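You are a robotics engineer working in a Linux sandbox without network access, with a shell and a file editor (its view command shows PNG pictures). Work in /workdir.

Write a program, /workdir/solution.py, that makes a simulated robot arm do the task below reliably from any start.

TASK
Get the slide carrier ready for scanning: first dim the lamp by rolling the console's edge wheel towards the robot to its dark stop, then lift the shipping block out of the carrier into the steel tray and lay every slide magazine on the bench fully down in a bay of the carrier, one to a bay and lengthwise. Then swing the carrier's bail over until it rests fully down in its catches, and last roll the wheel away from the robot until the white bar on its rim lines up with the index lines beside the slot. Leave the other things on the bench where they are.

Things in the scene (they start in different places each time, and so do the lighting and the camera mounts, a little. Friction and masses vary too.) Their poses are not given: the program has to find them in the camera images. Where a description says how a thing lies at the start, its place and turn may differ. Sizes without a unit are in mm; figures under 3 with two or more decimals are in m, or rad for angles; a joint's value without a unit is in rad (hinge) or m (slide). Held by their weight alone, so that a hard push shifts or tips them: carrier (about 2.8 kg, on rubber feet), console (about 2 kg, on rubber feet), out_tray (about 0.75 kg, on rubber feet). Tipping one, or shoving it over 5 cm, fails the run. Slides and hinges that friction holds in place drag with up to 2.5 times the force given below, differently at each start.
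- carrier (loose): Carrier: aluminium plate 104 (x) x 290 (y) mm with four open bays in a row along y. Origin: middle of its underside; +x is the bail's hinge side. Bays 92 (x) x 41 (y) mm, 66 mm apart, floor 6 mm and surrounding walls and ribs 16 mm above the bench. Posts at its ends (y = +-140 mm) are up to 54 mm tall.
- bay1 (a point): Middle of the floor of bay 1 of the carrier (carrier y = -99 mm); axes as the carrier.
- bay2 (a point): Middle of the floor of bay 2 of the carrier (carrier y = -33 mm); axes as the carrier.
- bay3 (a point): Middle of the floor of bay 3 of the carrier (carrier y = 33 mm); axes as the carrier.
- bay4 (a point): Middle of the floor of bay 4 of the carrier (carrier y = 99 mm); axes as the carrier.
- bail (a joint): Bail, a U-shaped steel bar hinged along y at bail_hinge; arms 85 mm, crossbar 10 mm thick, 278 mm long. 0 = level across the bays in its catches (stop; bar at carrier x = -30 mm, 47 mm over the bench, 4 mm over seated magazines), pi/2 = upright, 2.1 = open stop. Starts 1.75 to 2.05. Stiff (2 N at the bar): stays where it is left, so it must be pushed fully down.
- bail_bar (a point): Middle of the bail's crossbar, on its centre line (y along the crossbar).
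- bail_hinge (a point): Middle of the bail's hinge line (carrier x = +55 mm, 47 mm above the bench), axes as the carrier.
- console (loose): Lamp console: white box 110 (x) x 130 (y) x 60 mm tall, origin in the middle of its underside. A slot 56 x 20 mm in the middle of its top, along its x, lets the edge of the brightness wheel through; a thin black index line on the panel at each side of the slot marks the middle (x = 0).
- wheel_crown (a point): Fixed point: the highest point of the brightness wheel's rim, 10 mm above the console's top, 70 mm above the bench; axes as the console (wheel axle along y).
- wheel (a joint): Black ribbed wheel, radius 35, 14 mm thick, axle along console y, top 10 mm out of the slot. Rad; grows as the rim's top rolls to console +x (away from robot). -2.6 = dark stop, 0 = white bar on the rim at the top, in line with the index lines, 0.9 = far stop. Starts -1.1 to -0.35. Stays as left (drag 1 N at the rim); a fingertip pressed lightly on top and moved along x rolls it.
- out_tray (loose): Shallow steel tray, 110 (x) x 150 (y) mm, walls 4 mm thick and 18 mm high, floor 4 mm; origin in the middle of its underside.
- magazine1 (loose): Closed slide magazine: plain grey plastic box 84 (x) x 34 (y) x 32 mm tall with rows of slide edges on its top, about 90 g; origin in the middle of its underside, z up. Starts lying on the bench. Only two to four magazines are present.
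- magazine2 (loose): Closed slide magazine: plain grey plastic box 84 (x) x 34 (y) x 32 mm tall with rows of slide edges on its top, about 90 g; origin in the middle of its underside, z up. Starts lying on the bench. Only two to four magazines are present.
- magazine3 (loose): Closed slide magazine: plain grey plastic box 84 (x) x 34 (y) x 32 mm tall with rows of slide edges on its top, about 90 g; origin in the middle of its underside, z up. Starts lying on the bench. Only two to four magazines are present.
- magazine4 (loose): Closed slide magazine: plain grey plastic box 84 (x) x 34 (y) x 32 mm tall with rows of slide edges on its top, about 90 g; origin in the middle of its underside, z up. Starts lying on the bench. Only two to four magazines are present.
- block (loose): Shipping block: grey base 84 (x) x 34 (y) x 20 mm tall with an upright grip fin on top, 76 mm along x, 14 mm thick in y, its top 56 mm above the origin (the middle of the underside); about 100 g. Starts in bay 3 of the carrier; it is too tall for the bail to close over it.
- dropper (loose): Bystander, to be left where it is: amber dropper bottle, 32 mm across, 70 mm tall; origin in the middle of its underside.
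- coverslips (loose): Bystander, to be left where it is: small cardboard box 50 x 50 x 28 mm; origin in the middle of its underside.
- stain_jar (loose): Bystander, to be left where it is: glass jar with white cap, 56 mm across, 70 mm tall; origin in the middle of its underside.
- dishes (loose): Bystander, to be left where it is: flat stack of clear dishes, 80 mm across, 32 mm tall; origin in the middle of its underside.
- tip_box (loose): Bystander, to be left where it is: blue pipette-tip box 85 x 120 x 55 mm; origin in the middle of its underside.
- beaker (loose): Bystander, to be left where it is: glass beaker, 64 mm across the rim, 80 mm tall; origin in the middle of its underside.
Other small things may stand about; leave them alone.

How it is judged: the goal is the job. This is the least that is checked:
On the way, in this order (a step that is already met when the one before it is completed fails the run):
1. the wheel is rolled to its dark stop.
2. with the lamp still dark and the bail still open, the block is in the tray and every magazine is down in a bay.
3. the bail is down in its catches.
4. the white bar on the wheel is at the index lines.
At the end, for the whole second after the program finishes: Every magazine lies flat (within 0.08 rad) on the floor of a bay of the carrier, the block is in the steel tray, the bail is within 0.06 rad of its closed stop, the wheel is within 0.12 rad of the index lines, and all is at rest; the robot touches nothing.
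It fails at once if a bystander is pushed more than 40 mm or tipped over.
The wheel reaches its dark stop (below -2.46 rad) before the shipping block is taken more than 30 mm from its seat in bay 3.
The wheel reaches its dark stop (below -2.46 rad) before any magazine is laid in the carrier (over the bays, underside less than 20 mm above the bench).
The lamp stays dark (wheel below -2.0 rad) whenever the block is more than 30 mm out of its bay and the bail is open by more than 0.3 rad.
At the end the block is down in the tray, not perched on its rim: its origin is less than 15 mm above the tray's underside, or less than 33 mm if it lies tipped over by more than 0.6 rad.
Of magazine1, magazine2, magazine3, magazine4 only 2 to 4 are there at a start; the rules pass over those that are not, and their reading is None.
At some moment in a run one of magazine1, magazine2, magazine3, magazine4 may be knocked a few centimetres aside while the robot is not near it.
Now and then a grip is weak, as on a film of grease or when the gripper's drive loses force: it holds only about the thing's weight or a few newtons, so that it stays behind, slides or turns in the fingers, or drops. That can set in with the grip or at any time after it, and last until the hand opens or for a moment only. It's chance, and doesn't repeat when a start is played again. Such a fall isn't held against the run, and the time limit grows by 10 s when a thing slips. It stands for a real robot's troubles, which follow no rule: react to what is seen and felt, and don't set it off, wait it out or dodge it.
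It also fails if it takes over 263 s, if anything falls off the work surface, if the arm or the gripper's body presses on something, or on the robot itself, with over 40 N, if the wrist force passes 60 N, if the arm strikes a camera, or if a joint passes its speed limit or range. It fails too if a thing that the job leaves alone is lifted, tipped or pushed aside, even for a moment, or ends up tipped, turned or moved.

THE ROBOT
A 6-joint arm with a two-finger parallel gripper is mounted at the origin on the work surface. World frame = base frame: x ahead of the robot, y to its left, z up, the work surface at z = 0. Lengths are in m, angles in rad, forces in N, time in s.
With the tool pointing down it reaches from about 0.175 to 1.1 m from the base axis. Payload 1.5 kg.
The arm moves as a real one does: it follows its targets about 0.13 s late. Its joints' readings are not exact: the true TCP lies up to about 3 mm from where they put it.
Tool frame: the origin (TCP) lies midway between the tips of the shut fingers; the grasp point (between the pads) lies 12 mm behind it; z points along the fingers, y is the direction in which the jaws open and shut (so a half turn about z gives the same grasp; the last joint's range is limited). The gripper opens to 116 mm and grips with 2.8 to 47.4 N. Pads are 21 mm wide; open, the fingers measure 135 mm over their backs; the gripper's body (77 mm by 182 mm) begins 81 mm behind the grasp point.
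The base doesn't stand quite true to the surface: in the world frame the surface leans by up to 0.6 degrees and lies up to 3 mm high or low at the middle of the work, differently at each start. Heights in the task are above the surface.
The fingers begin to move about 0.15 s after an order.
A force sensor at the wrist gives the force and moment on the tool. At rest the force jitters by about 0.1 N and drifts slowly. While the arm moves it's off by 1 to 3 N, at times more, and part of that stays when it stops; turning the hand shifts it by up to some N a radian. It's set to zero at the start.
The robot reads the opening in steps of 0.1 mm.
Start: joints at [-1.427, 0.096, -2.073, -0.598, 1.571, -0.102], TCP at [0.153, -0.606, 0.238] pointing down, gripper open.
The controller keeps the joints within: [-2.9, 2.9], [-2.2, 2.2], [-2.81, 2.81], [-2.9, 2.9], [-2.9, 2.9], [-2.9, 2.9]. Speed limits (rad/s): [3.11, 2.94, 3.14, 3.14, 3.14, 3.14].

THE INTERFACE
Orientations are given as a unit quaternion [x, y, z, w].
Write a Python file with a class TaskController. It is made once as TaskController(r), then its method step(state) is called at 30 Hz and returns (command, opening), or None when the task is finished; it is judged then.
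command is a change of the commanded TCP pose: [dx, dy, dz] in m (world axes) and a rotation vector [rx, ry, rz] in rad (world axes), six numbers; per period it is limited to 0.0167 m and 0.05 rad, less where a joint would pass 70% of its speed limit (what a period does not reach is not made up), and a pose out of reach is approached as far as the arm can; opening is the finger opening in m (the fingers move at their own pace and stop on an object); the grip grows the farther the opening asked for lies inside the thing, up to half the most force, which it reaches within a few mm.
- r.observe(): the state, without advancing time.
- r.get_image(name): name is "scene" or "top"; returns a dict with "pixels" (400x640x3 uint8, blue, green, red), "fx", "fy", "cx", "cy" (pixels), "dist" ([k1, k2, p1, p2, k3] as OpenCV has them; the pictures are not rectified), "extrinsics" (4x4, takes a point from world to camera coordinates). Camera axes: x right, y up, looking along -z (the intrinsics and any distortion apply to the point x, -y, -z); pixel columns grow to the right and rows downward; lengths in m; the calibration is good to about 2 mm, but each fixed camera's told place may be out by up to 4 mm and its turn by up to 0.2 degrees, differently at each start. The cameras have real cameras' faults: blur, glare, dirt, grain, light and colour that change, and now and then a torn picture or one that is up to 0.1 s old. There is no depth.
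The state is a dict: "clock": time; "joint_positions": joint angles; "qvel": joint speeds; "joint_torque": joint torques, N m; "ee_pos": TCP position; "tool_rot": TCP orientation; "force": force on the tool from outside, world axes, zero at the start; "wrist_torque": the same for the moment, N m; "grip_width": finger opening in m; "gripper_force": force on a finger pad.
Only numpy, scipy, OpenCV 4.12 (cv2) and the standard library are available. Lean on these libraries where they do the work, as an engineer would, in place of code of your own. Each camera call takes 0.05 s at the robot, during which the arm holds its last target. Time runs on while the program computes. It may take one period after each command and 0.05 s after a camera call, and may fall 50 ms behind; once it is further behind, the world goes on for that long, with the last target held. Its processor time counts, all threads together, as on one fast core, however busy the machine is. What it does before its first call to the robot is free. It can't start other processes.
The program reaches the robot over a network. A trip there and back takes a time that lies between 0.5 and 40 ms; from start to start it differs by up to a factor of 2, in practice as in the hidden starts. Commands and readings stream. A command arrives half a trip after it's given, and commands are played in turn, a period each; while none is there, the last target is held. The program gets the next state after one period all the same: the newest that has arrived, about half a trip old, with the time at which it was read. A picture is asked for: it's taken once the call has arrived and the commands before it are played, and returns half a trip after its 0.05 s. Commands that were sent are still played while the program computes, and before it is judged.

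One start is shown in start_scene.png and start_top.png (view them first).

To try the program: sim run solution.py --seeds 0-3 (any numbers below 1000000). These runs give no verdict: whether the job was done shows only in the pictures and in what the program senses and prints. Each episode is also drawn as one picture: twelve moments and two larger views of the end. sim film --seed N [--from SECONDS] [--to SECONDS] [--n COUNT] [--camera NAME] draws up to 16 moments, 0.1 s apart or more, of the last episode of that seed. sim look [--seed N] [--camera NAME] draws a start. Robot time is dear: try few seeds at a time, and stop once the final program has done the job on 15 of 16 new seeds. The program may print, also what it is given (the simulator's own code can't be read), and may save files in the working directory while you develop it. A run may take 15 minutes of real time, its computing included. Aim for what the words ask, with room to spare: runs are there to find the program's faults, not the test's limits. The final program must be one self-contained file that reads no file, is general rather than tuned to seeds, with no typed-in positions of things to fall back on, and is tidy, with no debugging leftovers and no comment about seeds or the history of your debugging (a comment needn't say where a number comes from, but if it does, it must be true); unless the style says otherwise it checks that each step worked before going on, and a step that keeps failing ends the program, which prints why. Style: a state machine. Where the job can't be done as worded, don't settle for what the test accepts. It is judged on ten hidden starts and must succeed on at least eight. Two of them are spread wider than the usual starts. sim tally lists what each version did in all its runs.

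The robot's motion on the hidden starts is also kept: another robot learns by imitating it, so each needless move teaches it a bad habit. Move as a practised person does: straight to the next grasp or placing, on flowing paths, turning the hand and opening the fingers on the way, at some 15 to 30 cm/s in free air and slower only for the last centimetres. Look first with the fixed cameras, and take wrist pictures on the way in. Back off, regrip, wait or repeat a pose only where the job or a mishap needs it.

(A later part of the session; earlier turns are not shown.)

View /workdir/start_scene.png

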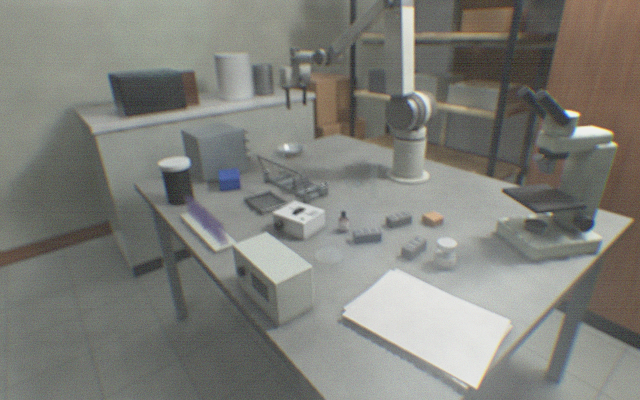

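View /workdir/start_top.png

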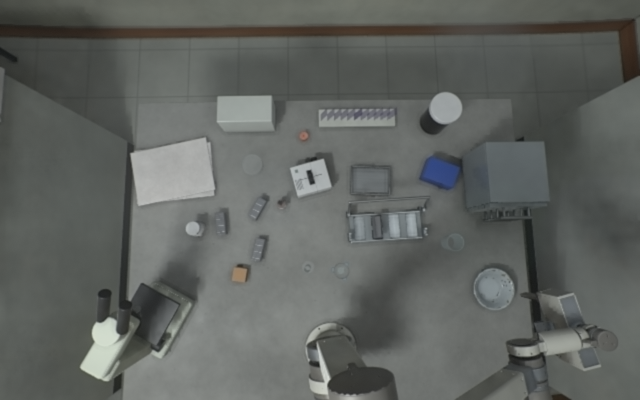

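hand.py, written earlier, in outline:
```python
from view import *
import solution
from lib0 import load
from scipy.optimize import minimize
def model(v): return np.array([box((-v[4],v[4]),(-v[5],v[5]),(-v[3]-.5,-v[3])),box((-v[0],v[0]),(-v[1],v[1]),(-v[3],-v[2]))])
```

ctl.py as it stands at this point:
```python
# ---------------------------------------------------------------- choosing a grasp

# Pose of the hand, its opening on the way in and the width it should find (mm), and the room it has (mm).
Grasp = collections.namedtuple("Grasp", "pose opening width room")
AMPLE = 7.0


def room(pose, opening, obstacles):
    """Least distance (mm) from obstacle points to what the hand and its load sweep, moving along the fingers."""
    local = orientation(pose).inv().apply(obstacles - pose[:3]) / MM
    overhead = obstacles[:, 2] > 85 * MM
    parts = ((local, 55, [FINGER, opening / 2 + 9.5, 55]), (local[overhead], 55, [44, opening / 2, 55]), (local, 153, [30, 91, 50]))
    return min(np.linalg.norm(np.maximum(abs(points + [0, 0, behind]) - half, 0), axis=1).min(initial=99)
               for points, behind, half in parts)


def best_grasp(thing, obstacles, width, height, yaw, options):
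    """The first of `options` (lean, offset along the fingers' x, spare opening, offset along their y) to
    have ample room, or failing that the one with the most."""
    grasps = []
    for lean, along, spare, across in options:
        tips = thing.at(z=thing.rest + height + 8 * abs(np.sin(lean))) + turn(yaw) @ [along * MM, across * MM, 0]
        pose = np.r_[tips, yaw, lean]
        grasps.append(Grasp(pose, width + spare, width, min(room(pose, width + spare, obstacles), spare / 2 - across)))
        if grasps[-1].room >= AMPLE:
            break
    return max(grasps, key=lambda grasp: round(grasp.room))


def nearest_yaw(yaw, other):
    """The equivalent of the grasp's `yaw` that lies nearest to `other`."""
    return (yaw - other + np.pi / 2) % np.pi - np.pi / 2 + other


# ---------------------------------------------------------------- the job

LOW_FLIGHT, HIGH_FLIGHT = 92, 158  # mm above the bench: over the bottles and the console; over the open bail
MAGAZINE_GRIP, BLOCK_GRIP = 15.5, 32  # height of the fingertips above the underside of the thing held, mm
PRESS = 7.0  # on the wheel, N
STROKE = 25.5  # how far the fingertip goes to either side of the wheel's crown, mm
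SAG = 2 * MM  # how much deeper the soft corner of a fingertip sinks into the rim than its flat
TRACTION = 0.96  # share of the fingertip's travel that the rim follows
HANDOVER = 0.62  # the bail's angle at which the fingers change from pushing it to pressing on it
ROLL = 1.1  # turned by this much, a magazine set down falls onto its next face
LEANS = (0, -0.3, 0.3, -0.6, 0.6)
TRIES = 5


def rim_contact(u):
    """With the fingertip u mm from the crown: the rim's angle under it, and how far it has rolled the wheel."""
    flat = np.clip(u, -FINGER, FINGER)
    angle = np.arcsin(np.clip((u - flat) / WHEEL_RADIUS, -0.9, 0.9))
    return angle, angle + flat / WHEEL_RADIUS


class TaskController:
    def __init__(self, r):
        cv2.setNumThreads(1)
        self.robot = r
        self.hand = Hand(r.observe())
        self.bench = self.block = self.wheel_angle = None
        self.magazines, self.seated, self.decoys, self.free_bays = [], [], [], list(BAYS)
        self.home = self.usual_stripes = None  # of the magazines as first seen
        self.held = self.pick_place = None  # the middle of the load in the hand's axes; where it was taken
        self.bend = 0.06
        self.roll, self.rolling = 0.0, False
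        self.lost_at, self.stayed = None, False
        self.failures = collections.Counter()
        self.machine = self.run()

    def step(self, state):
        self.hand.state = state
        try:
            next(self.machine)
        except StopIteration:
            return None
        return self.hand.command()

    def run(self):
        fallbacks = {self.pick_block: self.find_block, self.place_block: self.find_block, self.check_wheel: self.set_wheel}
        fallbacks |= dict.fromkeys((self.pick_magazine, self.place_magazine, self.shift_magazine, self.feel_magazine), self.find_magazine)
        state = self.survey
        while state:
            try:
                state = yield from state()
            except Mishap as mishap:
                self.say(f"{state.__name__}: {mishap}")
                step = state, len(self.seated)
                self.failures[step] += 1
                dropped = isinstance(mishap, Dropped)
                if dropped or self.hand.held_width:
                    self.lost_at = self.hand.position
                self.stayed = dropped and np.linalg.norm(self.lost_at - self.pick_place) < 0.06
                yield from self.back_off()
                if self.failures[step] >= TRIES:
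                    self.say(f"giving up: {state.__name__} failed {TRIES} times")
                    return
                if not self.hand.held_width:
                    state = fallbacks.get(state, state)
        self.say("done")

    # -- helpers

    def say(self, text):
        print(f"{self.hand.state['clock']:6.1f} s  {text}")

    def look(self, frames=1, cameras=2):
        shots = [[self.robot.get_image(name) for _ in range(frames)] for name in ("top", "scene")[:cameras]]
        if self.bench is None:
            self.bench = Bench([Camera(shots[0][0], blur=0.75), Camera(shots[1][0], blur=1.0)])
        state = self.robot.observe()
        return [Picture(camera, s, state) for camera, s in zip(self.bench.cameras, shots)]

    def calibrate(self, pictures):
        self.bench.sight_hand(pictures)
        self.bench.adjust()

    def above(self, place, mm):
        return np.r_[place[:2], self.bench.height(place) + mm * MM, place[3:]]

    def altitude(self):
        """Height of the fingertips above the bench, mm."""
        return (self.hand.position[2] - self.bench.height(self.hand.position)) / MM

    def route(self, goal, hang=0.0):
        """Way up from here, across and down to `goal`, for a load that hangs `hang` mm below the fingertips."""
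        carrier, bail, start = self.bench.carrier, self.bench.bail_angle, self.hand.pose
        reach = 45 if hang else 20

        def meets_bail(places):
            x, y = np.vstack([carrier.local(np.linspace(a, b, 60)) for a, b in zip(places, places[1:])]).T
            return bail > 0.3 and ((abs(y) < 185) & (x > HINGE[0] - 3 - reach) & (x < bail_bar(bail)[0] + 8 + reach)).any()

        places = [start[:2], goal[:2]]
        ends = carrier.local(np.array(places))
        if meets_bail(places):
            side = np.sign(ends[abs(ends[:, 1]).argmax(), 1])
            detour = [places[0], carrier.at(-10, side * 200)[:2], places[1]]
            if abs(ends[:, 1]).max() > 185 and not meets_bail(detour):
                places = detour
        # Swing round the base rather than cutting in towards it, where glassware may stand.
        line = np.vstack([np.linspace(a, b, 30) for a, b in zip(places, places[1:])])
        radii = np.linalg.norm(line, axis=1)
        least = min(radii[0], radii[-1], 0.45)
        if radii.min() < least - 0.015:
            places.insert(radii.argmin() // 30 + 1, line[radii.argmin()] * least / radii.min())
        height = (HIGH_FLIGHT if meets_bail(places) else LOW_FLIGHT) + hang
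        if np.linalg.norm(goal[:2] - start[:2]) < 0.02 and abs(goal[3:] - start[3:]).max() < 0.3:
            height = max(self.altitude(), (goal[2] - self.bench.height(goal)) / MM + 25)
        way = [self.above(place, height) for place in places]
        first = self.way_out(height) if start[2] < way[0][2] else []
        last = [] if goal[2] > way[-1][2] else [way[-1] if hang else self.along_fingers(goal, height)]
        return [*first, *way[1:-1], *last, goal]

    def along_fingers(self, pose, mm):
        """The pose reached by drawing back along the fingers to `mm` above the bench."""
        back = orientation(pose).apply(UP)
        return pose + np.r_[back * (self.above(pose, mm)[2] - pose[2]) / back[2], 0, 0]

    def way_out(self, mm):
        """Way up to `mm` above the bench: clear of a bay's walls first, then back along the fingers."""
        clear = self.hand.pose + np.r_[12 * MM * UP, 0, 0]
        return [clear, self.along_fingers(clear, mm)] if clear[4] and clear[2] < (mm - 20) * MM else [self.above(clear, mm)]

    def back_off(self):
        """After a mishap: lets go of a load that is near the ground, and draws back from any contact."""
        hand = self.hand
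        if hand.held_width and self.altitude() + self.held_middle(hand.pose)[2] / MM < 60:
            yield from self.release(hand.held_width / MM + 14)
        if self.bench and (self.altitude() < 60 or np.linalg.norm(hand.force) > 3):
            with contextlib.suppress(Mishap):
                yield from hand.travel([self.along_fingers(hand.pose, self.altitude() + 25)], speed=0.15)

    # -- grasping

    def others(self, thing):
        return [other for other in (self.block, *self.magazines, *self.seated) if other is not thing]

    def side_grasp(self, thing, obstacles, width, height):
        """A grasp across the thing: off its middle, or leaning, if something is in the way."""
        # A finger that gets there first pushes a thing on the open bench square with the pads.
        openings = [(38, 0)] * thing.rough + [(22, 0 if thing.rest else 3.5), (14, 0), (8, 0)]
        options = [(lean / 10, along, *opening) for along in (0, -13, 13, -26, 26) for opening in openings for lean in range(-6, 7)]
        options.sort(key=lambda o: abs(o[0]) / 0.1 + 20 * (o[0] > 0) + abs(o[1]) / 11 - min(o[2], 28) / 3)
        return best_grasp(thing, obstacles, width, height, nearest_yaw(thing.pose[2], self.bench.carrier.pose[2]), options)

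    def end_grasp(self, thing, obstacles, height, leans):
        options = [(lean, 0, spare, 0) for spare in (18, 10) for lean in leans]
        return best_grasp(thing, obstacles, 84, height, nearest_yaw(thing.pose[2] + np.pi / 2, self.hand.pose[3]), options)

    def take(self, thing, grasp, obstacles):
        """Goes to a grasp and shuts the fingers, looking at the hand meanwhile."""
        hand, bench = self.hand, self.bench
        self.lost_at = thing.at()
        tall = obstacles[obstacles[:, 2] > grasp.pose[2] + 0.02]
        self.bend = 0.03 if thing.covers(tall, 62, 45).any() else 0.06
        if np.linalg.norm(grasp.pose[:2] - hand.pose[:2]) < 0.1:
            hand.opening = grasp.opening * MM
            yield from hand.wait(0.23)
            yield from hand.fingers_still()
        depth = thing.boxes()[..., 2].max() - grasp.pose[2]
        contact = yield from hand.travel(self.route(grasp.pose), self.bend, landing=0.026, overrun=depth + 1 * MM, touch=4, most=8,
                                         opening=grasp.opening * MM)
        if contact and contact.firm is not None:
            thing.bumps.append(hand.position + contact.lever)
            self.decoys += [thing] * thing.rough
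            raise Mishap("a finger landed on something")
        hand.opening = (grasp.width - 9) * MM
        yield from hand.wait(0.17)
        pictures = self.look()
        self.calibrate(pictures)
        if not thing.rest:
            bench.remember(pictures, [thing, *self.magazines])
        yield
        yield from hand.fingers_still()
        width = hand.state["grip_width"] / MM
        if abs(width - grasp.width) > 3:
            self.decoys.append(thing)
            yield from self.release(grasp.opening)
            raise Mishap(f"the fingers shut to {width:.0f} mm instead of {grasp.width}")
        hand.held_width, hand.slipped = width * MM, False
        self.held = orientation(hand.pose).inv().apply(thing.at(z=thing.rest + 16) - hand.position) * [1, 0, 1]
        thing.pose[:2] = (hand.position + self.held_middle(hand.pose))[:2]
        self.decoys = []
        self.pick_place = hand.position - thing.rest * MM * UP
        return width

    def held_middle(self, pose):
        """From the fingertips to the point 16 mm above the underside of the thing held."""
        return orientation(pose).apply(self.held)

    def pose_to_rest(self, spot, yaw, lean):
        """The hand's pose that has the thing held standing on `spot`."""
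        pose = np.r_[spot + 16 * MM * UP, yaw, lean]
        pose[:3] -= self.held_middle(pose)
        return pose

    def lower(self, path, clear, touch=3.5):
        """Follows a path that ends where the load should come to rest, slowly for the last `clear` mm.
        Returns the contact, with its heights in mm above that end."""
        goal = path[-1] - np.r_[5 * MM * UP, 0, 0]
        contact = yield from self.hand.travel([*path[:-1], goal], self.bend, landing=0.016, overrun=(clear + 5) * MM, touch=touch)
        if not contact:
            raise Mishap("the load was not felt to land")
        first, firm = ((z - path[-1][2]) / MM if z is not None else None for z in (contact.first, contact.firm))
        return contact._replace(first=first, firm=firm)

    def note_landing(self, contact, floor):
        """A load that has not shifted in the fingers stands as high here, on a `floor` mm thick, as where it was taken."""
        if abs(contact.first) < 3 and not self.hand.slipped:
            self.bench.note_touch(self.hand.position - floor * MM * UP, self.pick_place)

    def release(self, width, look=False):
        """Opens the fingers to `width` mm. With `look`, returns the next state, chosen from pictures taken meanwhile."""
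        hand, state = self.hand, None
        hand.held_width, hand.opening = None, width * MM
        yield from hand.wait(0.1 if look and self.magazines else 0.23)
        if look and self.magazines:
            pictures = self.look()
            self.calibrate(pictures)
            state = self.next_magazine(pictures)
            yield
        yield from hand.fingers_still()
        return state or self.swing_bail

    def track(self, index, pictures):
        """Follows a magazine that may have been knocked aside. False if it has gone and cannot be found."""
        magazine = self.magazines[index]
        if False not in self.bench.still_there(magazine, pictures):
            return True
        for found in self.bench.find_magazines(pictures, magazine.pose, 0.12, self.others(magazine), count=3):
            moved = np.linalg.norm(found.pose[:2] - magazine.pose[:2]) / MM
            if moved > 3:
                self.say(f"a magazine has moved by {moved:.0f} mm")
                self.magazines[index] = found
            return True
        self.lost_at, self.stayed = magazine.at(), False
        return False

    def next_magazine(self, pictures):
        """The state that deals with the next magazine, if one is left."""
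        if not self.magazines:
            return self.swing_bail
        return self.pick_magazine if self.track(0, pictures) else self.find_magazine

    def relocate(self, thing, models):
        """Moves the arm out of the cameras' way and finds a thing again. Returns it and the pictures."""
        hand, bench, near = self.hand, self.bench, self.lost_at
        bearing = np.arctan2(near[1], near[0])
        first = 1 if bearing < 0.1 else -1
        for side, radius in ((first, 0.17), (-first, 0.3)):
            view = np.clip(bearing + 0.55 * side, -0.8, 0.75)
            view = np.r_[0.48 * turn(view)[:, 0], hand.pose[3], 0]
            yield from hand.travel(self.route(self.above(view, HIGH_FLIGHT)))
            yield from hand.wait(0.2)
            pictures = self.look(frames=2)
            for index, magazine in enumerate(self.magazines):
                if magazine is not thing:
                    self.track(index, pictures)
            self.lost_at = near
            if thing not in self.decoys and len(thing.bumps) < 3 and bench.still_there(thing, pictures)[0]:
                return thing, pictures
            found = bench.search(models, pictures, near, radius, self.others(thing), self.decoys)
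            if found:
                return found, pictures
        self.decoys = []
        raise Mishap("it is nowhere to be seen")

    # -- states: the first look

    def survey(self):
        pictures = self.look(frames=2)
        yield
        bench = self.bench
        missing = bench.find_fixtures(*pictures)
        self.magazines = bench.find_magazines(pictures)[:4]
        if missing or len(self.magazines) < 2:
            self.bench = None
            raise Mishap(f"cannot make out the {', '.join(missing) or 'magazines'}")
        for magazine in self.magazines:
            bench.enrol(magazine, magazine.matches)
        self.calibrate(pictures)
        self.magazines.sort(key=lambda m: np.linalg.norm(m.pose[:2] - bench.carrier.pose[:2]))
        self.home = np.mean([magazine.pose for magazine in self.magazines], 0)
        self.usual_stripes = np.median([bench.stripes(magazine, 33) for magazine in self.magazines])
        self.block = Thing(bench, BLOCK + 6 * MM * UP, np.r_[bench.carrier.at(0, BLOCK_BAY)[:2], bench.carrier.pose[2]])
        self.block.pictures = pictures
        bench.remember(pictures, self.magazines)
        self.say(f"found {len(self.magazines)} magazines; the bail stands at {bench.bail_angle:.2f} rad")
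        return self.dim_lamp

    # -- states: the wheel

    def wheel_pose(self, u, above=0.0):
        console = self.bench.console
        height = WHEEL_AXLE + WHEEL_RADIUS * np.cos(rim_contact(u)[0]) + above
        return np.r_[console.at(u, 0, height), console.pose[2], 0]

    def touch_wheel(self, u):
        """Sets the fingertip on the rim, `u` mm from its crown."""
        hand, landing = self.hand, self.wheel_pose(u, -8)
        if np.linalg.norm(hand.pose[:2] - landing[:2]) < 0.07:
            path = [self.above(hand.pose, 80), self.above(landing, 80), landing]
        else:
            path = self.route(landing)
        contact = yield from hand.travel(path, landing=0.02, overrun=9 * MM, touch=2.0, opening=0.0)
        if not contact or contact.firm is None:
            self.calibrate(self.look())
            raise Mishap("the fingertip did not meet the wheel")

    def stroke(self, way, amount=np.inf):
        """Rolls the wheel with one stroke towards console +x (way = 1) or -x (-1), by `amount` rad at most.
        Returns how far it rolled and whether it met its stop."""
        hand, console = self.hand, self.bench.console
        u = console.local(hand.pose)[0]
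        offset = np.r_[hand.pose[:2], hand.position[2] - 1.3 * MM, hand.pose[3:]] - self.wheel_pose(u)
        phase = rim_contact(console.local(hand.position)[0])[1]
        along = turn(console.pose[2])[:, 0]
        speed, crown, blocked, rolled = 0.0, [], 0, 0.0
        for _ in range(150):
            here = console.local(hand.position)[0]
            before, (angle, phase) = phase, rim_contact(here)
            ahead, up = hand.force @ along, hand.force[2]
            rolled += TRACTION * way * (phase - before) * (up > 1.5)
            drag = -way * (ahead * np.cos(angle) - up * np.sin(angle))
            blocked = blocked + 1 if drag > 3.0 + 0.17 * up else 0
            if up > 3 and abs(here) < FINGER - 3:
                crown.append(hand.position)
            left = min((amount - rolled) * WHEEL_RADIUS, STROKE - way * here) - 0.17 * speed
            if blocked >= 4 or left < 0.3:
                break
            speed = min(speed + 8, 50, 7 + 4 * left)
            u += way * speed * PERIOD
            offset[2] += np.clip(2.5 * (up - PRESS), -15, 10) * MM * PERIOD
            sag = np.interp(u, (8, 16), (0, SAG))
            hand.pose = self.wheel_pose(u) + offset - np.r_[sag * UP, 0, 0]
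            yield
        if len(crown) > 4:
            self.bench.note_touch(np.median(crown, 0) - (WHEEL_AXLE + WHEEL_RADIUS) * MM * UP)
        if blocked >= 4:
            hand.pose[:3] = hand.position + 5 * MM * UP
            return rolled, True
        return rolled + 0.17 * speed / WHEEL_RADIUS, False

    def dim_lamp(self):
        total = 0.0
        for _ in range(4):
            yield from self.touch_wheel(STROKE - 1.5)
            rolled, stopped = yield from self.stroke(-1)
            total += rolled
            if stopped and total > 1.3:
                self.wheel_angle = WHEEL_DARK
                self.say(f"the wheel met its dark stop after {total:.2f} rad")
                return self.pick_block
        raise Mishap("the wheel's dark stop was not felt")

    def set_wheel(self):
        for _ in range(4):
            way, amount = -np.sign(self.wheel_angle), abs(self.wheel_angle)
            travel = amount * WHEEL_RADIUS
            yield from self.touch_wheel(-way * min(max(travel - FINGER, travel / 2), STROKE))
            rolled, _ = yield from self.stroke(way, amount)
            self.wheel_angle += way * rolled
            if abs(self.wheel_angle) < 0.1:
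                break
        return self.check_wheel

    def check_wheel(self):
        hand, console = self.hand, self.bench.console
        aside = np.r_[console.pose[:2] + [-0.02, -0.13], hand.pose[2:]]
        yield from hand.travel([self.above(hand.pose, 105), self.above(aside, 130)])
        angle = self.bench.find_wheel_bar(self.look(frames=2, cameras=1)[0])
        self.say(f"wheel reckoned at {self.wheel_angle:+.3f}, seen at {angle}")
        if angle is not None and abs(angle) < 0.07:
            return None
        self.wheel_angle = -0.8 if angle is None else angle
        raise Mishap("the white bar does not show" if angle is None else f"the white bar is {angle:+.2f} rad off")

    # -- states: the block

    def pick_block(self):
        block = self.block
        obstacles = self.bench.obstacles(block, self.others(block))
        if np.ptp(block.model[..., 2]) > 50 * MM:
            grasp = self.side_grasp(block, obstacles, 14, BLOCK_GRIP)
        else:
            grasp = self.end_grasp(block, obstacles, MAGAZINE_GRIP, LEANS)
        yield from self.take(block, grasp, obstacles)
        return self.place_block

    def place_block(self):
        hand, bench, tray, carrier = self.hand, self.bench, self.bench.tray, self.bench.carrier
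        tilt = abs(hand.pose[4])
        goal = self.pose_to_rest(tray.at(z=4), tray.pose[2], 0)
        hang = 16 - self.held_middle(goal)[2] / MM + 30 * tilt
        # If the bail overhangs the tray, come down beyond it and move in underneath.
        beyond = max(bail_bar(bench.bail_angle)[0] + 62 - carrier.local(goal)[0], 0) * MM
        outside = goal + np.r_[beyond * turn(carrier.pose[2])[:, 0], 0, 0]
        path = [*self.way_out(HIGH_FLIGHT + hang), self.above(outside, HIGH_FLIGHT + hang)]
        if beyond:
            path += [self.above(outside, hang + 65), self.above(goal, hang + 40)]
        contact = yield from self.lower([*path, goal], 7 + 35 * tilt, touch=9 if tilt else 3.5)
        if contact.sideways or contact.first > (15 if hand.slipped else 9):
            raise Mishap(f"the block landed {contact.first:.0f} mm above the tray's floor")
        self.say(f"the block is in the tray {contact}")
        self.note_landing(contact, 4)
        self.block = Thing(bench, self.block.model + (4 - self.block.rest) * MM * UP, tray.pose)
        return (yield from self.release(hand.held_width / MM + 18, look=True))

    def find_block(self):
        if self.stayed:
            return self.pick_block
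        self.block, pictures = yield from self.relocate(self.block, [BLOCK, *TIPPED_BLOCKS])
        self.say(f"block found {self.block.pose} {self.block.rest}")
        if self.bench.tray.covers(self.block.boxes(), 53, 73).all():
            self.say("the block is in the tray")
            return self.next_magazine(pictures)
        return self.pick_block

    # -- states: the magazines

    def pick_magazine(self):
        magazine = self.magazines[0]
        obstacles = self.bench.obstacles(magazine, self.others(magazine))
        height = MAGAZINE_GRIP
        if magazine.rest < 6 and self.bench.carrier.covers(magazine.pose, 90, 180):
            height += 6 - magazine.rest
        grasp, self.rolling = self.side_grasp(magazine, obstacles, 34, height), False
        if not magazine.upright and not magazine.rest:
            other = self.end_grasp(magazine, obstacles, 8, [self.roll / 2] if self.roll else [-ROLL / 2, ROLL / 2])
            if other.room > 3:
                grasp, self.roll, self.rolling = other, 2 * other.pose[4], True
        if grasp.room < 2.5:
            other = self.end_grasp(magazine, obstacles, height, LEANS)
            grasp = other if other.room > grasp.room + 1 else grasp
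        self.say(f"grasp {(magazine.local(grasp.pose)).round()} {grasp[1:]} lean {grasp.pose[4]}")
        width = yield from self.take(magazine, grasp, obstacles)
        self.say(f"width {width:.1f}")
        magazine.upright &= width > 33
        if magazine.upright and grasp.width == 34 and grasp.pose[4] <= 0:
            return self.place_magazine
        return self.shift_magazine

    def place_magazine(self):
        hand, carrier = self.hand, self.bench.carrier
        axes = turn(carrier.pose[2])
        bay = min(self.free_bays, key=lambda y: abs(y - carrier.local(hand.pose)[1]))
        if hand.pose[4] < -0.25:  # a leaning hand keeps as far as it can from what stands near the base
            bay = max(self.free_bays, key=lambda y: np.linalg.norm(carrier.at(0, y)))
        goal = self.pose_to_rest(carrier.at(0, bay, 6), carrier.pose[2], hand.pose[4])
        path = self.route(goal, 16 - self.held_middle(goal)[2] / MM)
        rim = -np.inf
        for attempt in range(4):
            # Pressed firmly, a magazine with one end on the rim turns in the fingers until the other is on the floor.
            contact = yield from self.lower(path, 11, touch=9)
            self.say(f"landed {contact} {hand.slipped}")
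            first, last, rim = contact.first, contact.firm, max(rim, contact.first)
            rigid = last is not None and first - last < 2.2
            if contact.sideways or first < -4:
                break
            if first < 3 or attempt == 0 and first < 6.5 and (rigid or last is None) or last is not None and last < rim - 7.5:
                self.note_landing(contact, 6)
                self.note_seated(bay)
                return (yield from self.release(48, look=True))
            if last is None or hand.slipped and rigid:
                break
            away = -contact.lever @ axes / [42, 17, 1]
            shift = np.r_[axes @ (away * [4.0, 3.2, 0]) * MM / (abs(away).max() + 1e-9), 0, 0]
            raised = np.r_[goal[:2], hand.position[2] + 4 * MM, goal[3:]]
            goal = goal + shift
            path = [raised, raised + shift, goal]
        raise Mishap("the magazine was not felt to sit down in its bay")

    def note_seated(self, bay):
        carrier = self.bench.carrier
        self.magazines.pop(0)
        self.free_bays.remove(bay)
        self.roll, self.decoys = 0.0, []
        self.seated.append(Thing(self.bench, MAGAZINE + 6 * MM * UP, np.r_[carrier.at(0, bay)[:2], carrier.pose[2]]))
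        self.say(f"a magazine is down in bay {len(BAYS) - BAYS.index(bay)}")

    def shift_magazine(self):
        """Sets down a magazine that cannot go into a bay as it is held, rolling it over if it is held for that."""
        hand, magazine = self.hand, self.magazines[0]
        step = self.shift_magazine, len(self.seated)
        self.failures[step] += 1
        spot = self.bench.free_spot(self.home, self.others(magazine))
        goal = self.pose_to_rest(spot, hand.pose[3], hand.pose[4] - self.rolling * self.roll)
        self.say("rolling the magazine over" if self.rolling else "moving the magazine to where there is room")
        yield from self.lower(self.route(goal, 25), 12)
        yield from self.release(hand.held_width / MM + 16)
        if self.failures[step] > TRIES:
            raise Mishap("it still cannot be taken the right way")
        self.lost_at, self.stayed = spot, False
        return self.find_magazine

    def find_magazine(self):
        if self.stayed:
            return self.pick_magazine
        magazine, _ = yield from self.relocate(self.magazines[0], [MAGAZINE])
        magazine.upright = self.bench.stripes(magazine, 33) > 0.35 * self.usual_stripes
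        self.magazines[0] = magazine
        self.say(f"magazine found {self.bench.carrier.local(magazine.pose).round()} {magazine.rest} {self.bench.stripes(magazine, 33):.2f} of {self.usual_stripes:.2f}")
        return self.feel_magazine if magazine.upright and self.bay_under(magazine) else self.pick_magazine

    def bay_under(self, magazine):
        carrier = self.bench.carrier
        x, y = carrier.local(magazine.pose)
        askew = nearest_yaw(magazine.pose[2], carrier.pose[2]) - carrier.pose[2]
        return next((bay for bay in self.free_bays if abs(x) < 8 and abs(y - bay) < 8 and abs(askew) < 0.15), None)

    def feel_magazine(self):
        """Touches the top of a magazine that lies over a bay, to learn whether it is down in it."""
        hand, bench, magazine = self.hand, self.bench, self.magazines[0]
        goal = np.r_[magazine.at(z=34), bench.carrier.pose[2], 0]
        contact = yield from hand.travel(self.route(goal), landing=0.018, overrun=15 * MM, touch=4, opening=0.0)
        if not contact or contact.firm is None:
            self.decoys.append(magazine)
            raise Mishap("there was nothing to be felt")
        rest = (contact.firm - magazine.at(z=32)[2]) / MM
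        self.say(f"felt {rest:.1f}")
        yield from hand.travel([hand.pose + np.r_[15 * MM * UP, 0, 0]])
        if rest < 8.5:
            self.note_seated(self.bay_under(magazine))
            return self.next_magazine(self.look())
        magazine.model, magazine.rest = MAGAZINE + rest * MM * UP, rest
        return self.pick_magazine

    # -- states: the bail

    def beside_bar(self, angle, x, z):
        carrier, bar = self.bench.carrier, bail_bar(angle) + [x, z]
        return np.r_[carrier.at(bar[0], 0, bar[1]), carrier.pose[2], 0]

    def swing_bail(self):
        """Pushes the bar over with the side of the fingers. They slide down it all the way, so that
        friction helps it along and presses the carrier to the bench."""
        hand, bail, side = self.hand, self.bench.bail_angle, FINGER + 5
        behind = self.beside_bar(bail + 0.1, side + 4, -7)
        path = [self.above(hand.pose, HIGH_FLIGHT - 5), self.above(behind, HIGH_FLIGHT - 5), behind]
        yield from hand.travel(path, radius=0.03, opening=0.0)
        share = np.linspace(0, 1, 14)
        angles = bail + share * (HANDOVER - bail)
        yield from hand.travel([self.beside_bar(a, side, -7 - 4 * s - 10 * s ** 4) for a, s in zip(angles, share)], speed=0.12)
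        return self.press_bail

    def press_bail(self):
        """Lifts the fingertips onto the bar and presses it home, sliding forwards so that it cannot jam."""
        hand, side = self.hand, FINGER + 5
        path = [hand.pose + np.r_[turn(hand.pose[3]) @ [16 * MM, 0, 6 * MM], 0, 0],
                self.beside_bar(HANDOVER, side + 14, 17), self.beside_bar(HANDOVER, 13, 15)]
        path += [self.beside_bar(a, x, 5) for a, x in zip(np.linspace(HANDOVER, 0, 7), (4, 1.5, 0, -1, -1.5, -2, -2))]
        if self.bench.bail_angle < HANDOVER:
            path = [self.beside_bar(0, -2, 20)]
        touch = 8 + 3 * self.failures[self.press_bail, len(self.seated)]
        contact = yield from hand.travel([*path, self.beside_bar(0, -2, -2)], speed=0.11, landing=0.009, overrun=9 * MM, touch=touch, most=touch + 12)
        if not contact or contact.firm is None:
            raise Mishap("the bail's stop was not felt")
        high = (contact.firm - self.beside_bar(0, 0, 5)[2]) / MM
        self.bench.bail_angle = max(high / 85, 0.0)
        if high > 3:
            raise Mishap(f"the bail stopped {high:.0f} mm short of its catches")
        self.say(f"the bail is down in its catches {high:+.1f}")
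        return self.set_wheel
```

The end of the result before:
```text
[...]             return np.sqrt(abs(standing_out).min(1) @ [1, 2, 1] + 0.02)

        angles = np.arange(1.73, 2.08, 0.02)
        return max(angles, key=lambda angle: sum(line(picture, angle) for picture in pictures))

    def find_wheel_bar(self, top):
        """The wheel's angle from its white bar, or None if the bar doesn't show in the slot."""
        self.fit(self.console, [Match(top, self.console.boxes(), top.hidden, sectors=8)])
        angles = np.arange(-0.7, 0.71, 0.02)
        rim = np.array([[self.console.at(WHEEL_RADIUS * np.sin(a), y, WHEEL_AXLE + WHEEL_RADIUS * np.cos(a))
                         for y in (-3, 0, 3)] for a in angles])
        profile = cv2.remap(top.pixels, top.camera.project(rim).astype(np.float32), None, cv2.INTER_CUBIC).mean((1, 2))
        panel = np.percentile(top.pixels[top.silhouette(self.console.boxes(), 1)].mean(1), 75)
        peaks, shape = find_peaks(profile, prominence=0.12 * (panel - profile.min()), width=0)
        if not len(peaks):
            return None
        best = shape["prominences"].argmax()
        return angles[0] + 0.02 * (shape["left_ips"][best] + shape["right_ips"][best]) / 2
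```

```bash
cd /workdir && python3 - <<'E'
import re
s=open('ctl.py').read()
def rep(a,b,n=1):
    global s
    assert s.count(a)>=1,a
    s=s.replace(a,b) if n==0 else s.replace(a,b,n)
rep("TRACTION = 0.96  # share of the fingertip's travel that the rim follows\n","")
rep("rolled += TRACTION * way","rolled += way")
rep("self.shift_magazine, self.feel_magazine)","self.shift_magazine, self.check_seat)")
rep("""        reach = 45 if hang else 20
""","""        reach = 20 + 25 * bool(hang) + 50 * max(abs(np.sin(pose[3] - carrier.pose[2])) for pose in (start, goal))
""")
rep("for spare in (18, 10) for lean in leans]","for spare in (28, 18, 10)[not thing.rough:] for lean in leans]")
rep("self.bend = 0.03 if thing.covers(tall, 62, 45).any() else 0.06","self.bend = 0.02 if thing.rough else 0.03 if thing.covers(tall, 62, 45).any() else 0.06")
rep("""            self.decoys += [thing] * thing.rough
""","""            if thing.rough and len(thing.bumps) > 1:
                self.decoys.append(thing)
""")
rep("""        hand.opening = (grasp.width - 9) * MM
""","""        slack = 3 if grasp.width < 50 else 10  # end on, the block may be caught by its fin
        hand.opening = (grasp.width - slack - 6) * MM
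""")
rep("if abs(width - grasp.width) > 3:","if abs(width - grasp.width) > slack:")
a=s.index("    def place_magazine(self):"); b=s.index("    def note_seated")
s=s[:a]+'''    def place_magazine(self):
        hand, carrier, magazine = self.hand, self.bench.carrier, self.magazines[0]
        axes = turn(carrier.pose[2])
        bay = min(self.free_bays, key=lambda y: abs(y - carrier.local(hand.pose)[1]))
        if hand.pose[4] < -0.25:  # a leaning hand keeps as far as it can from what stands near the base
            bay = max(self.free_bays, key=lambda y: np.linalg.norm(carrier.at(0, y)))
        goal = self.pose_to_rest(carrier.at(0, bay, 6), carrier.pose[2], hand.pose[4])
        path = self.route(goal, 16 - self.held_middle(goal)[2] / MM)
        rim = -np.inf
        for attempt in range(4):
            # Pressed firmly, a magazine with one end on the rim turns in the fingers until the other is on the floor.
            contact = yield from self.lower(path, 11, touch=9)
            self.say(f"landed {contact} {hand.slipped}") #DEBUG
            if not contact or contact.sideways or contact.first < -4 or magazine.rest:
                break
            first, last, rim = contact.first, contact.firm, max(rim, contact.first)
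            rigid = last is not None and first - last < 2.2
            at_once = attempt == 0 and first < 6.5 and (rigid or last is None)
            if first < 3 or at_once or last is not None and last < rim - 7.5:
                self.note_landing(contact, 6)
                self.note_seated(bay)
                return (yield from self.release(48, look=True))
            if last is None or hand.slipped:
                break
            away = -contact.lever @ axes / [42, 17, 1]
            shift = np.r_[axes @ (away * [4.0, 3.2, 0]) * MM / (abs(away).max() + 1e-9), 0, 0]
            raised = np.r_[goal[:2], hand.position[2] + 4 * MM, goal[3:]]
            goal = goal + shift
            path = [raised, raised + shift, goal]
        magazine.pose = np.r_[carrier.at(0, bay)[:2], carrier.pose[2]]
        yield from self.release(54)
        return self.check_seat

'''+s[b:]
a=s.index("    def feel_magazine(self):"); b=s.index("    # -- states: the bail")
s=s[:a]+'''    def check_seat(self):
        """Shuts the fingers just above a magazine that lies over a bay. They only meet it if it is perched."""
        hand, carrier, magazine = self.hand, self.bench.carrier, self.magazines[0]
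        bay = self.bay_under(magazine)
        goal = np.r_[carrier.at(0, bay, 41), carrier.pose[2], 0]
        self.lost_at = goal[:3]
        path = [goal] if np.linalg.norm(goal[:3] - hand.position) < 0.04 else self.route(goal)
        yield from hand.travel(path, landing=0.03, opening=54 * MM)
        hand.opening = 26 * MM
        yield from hand.wait(0.3)
        yield from hand.fingers_still()
        self.perched = hand.state["grip_width"] > 28 * MM
        self.say(f"pinch {hand.state['grip_width']/MM:.1f}") #DEBUG
        if self.perched:
            self.decoys.append(magazine)
            yield from self.release(54)
            raise Mishap("the magazine is perched on the rim of its bay")
        self.note_seated(bay)
        return self.next_magazine(self.look())

'''+s[b:]
open('ctl.py','w').write(s)
E
grep -n "self.lower(" ctl.py; cat view4.py | head -30
```

```text
443:        contact = yield from self.lower([*path, goal], 7 + 35 * tilt, touch=9 if tilt else 3.5)
496:            contact = yield from self.lower(path, 11, touch=9)
534:        yield from self.lower(self.route(goal, 25), 12)
from view import *
T=[]
for a in sys.argv[1:]:
    f,idx=a.split(':'); d=getlog(f); cams,P=pictures(d); b=Bench(cams); b.plane=d['plane']; c=Thing(b,CARRIER,d['poses'][1]); print([(i,round(s['clock'],1)) for i,(p,s) in enumerate(P)])
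    T.append(np.hstack([np.vstack([draw(p,[],c.at(30,30,20),(60,40),4) for p in P[int(i)][0]]) for i in idx.split(',')]))
cv2.imwrite('/tmp/m0.png',np.vstack(T))
```

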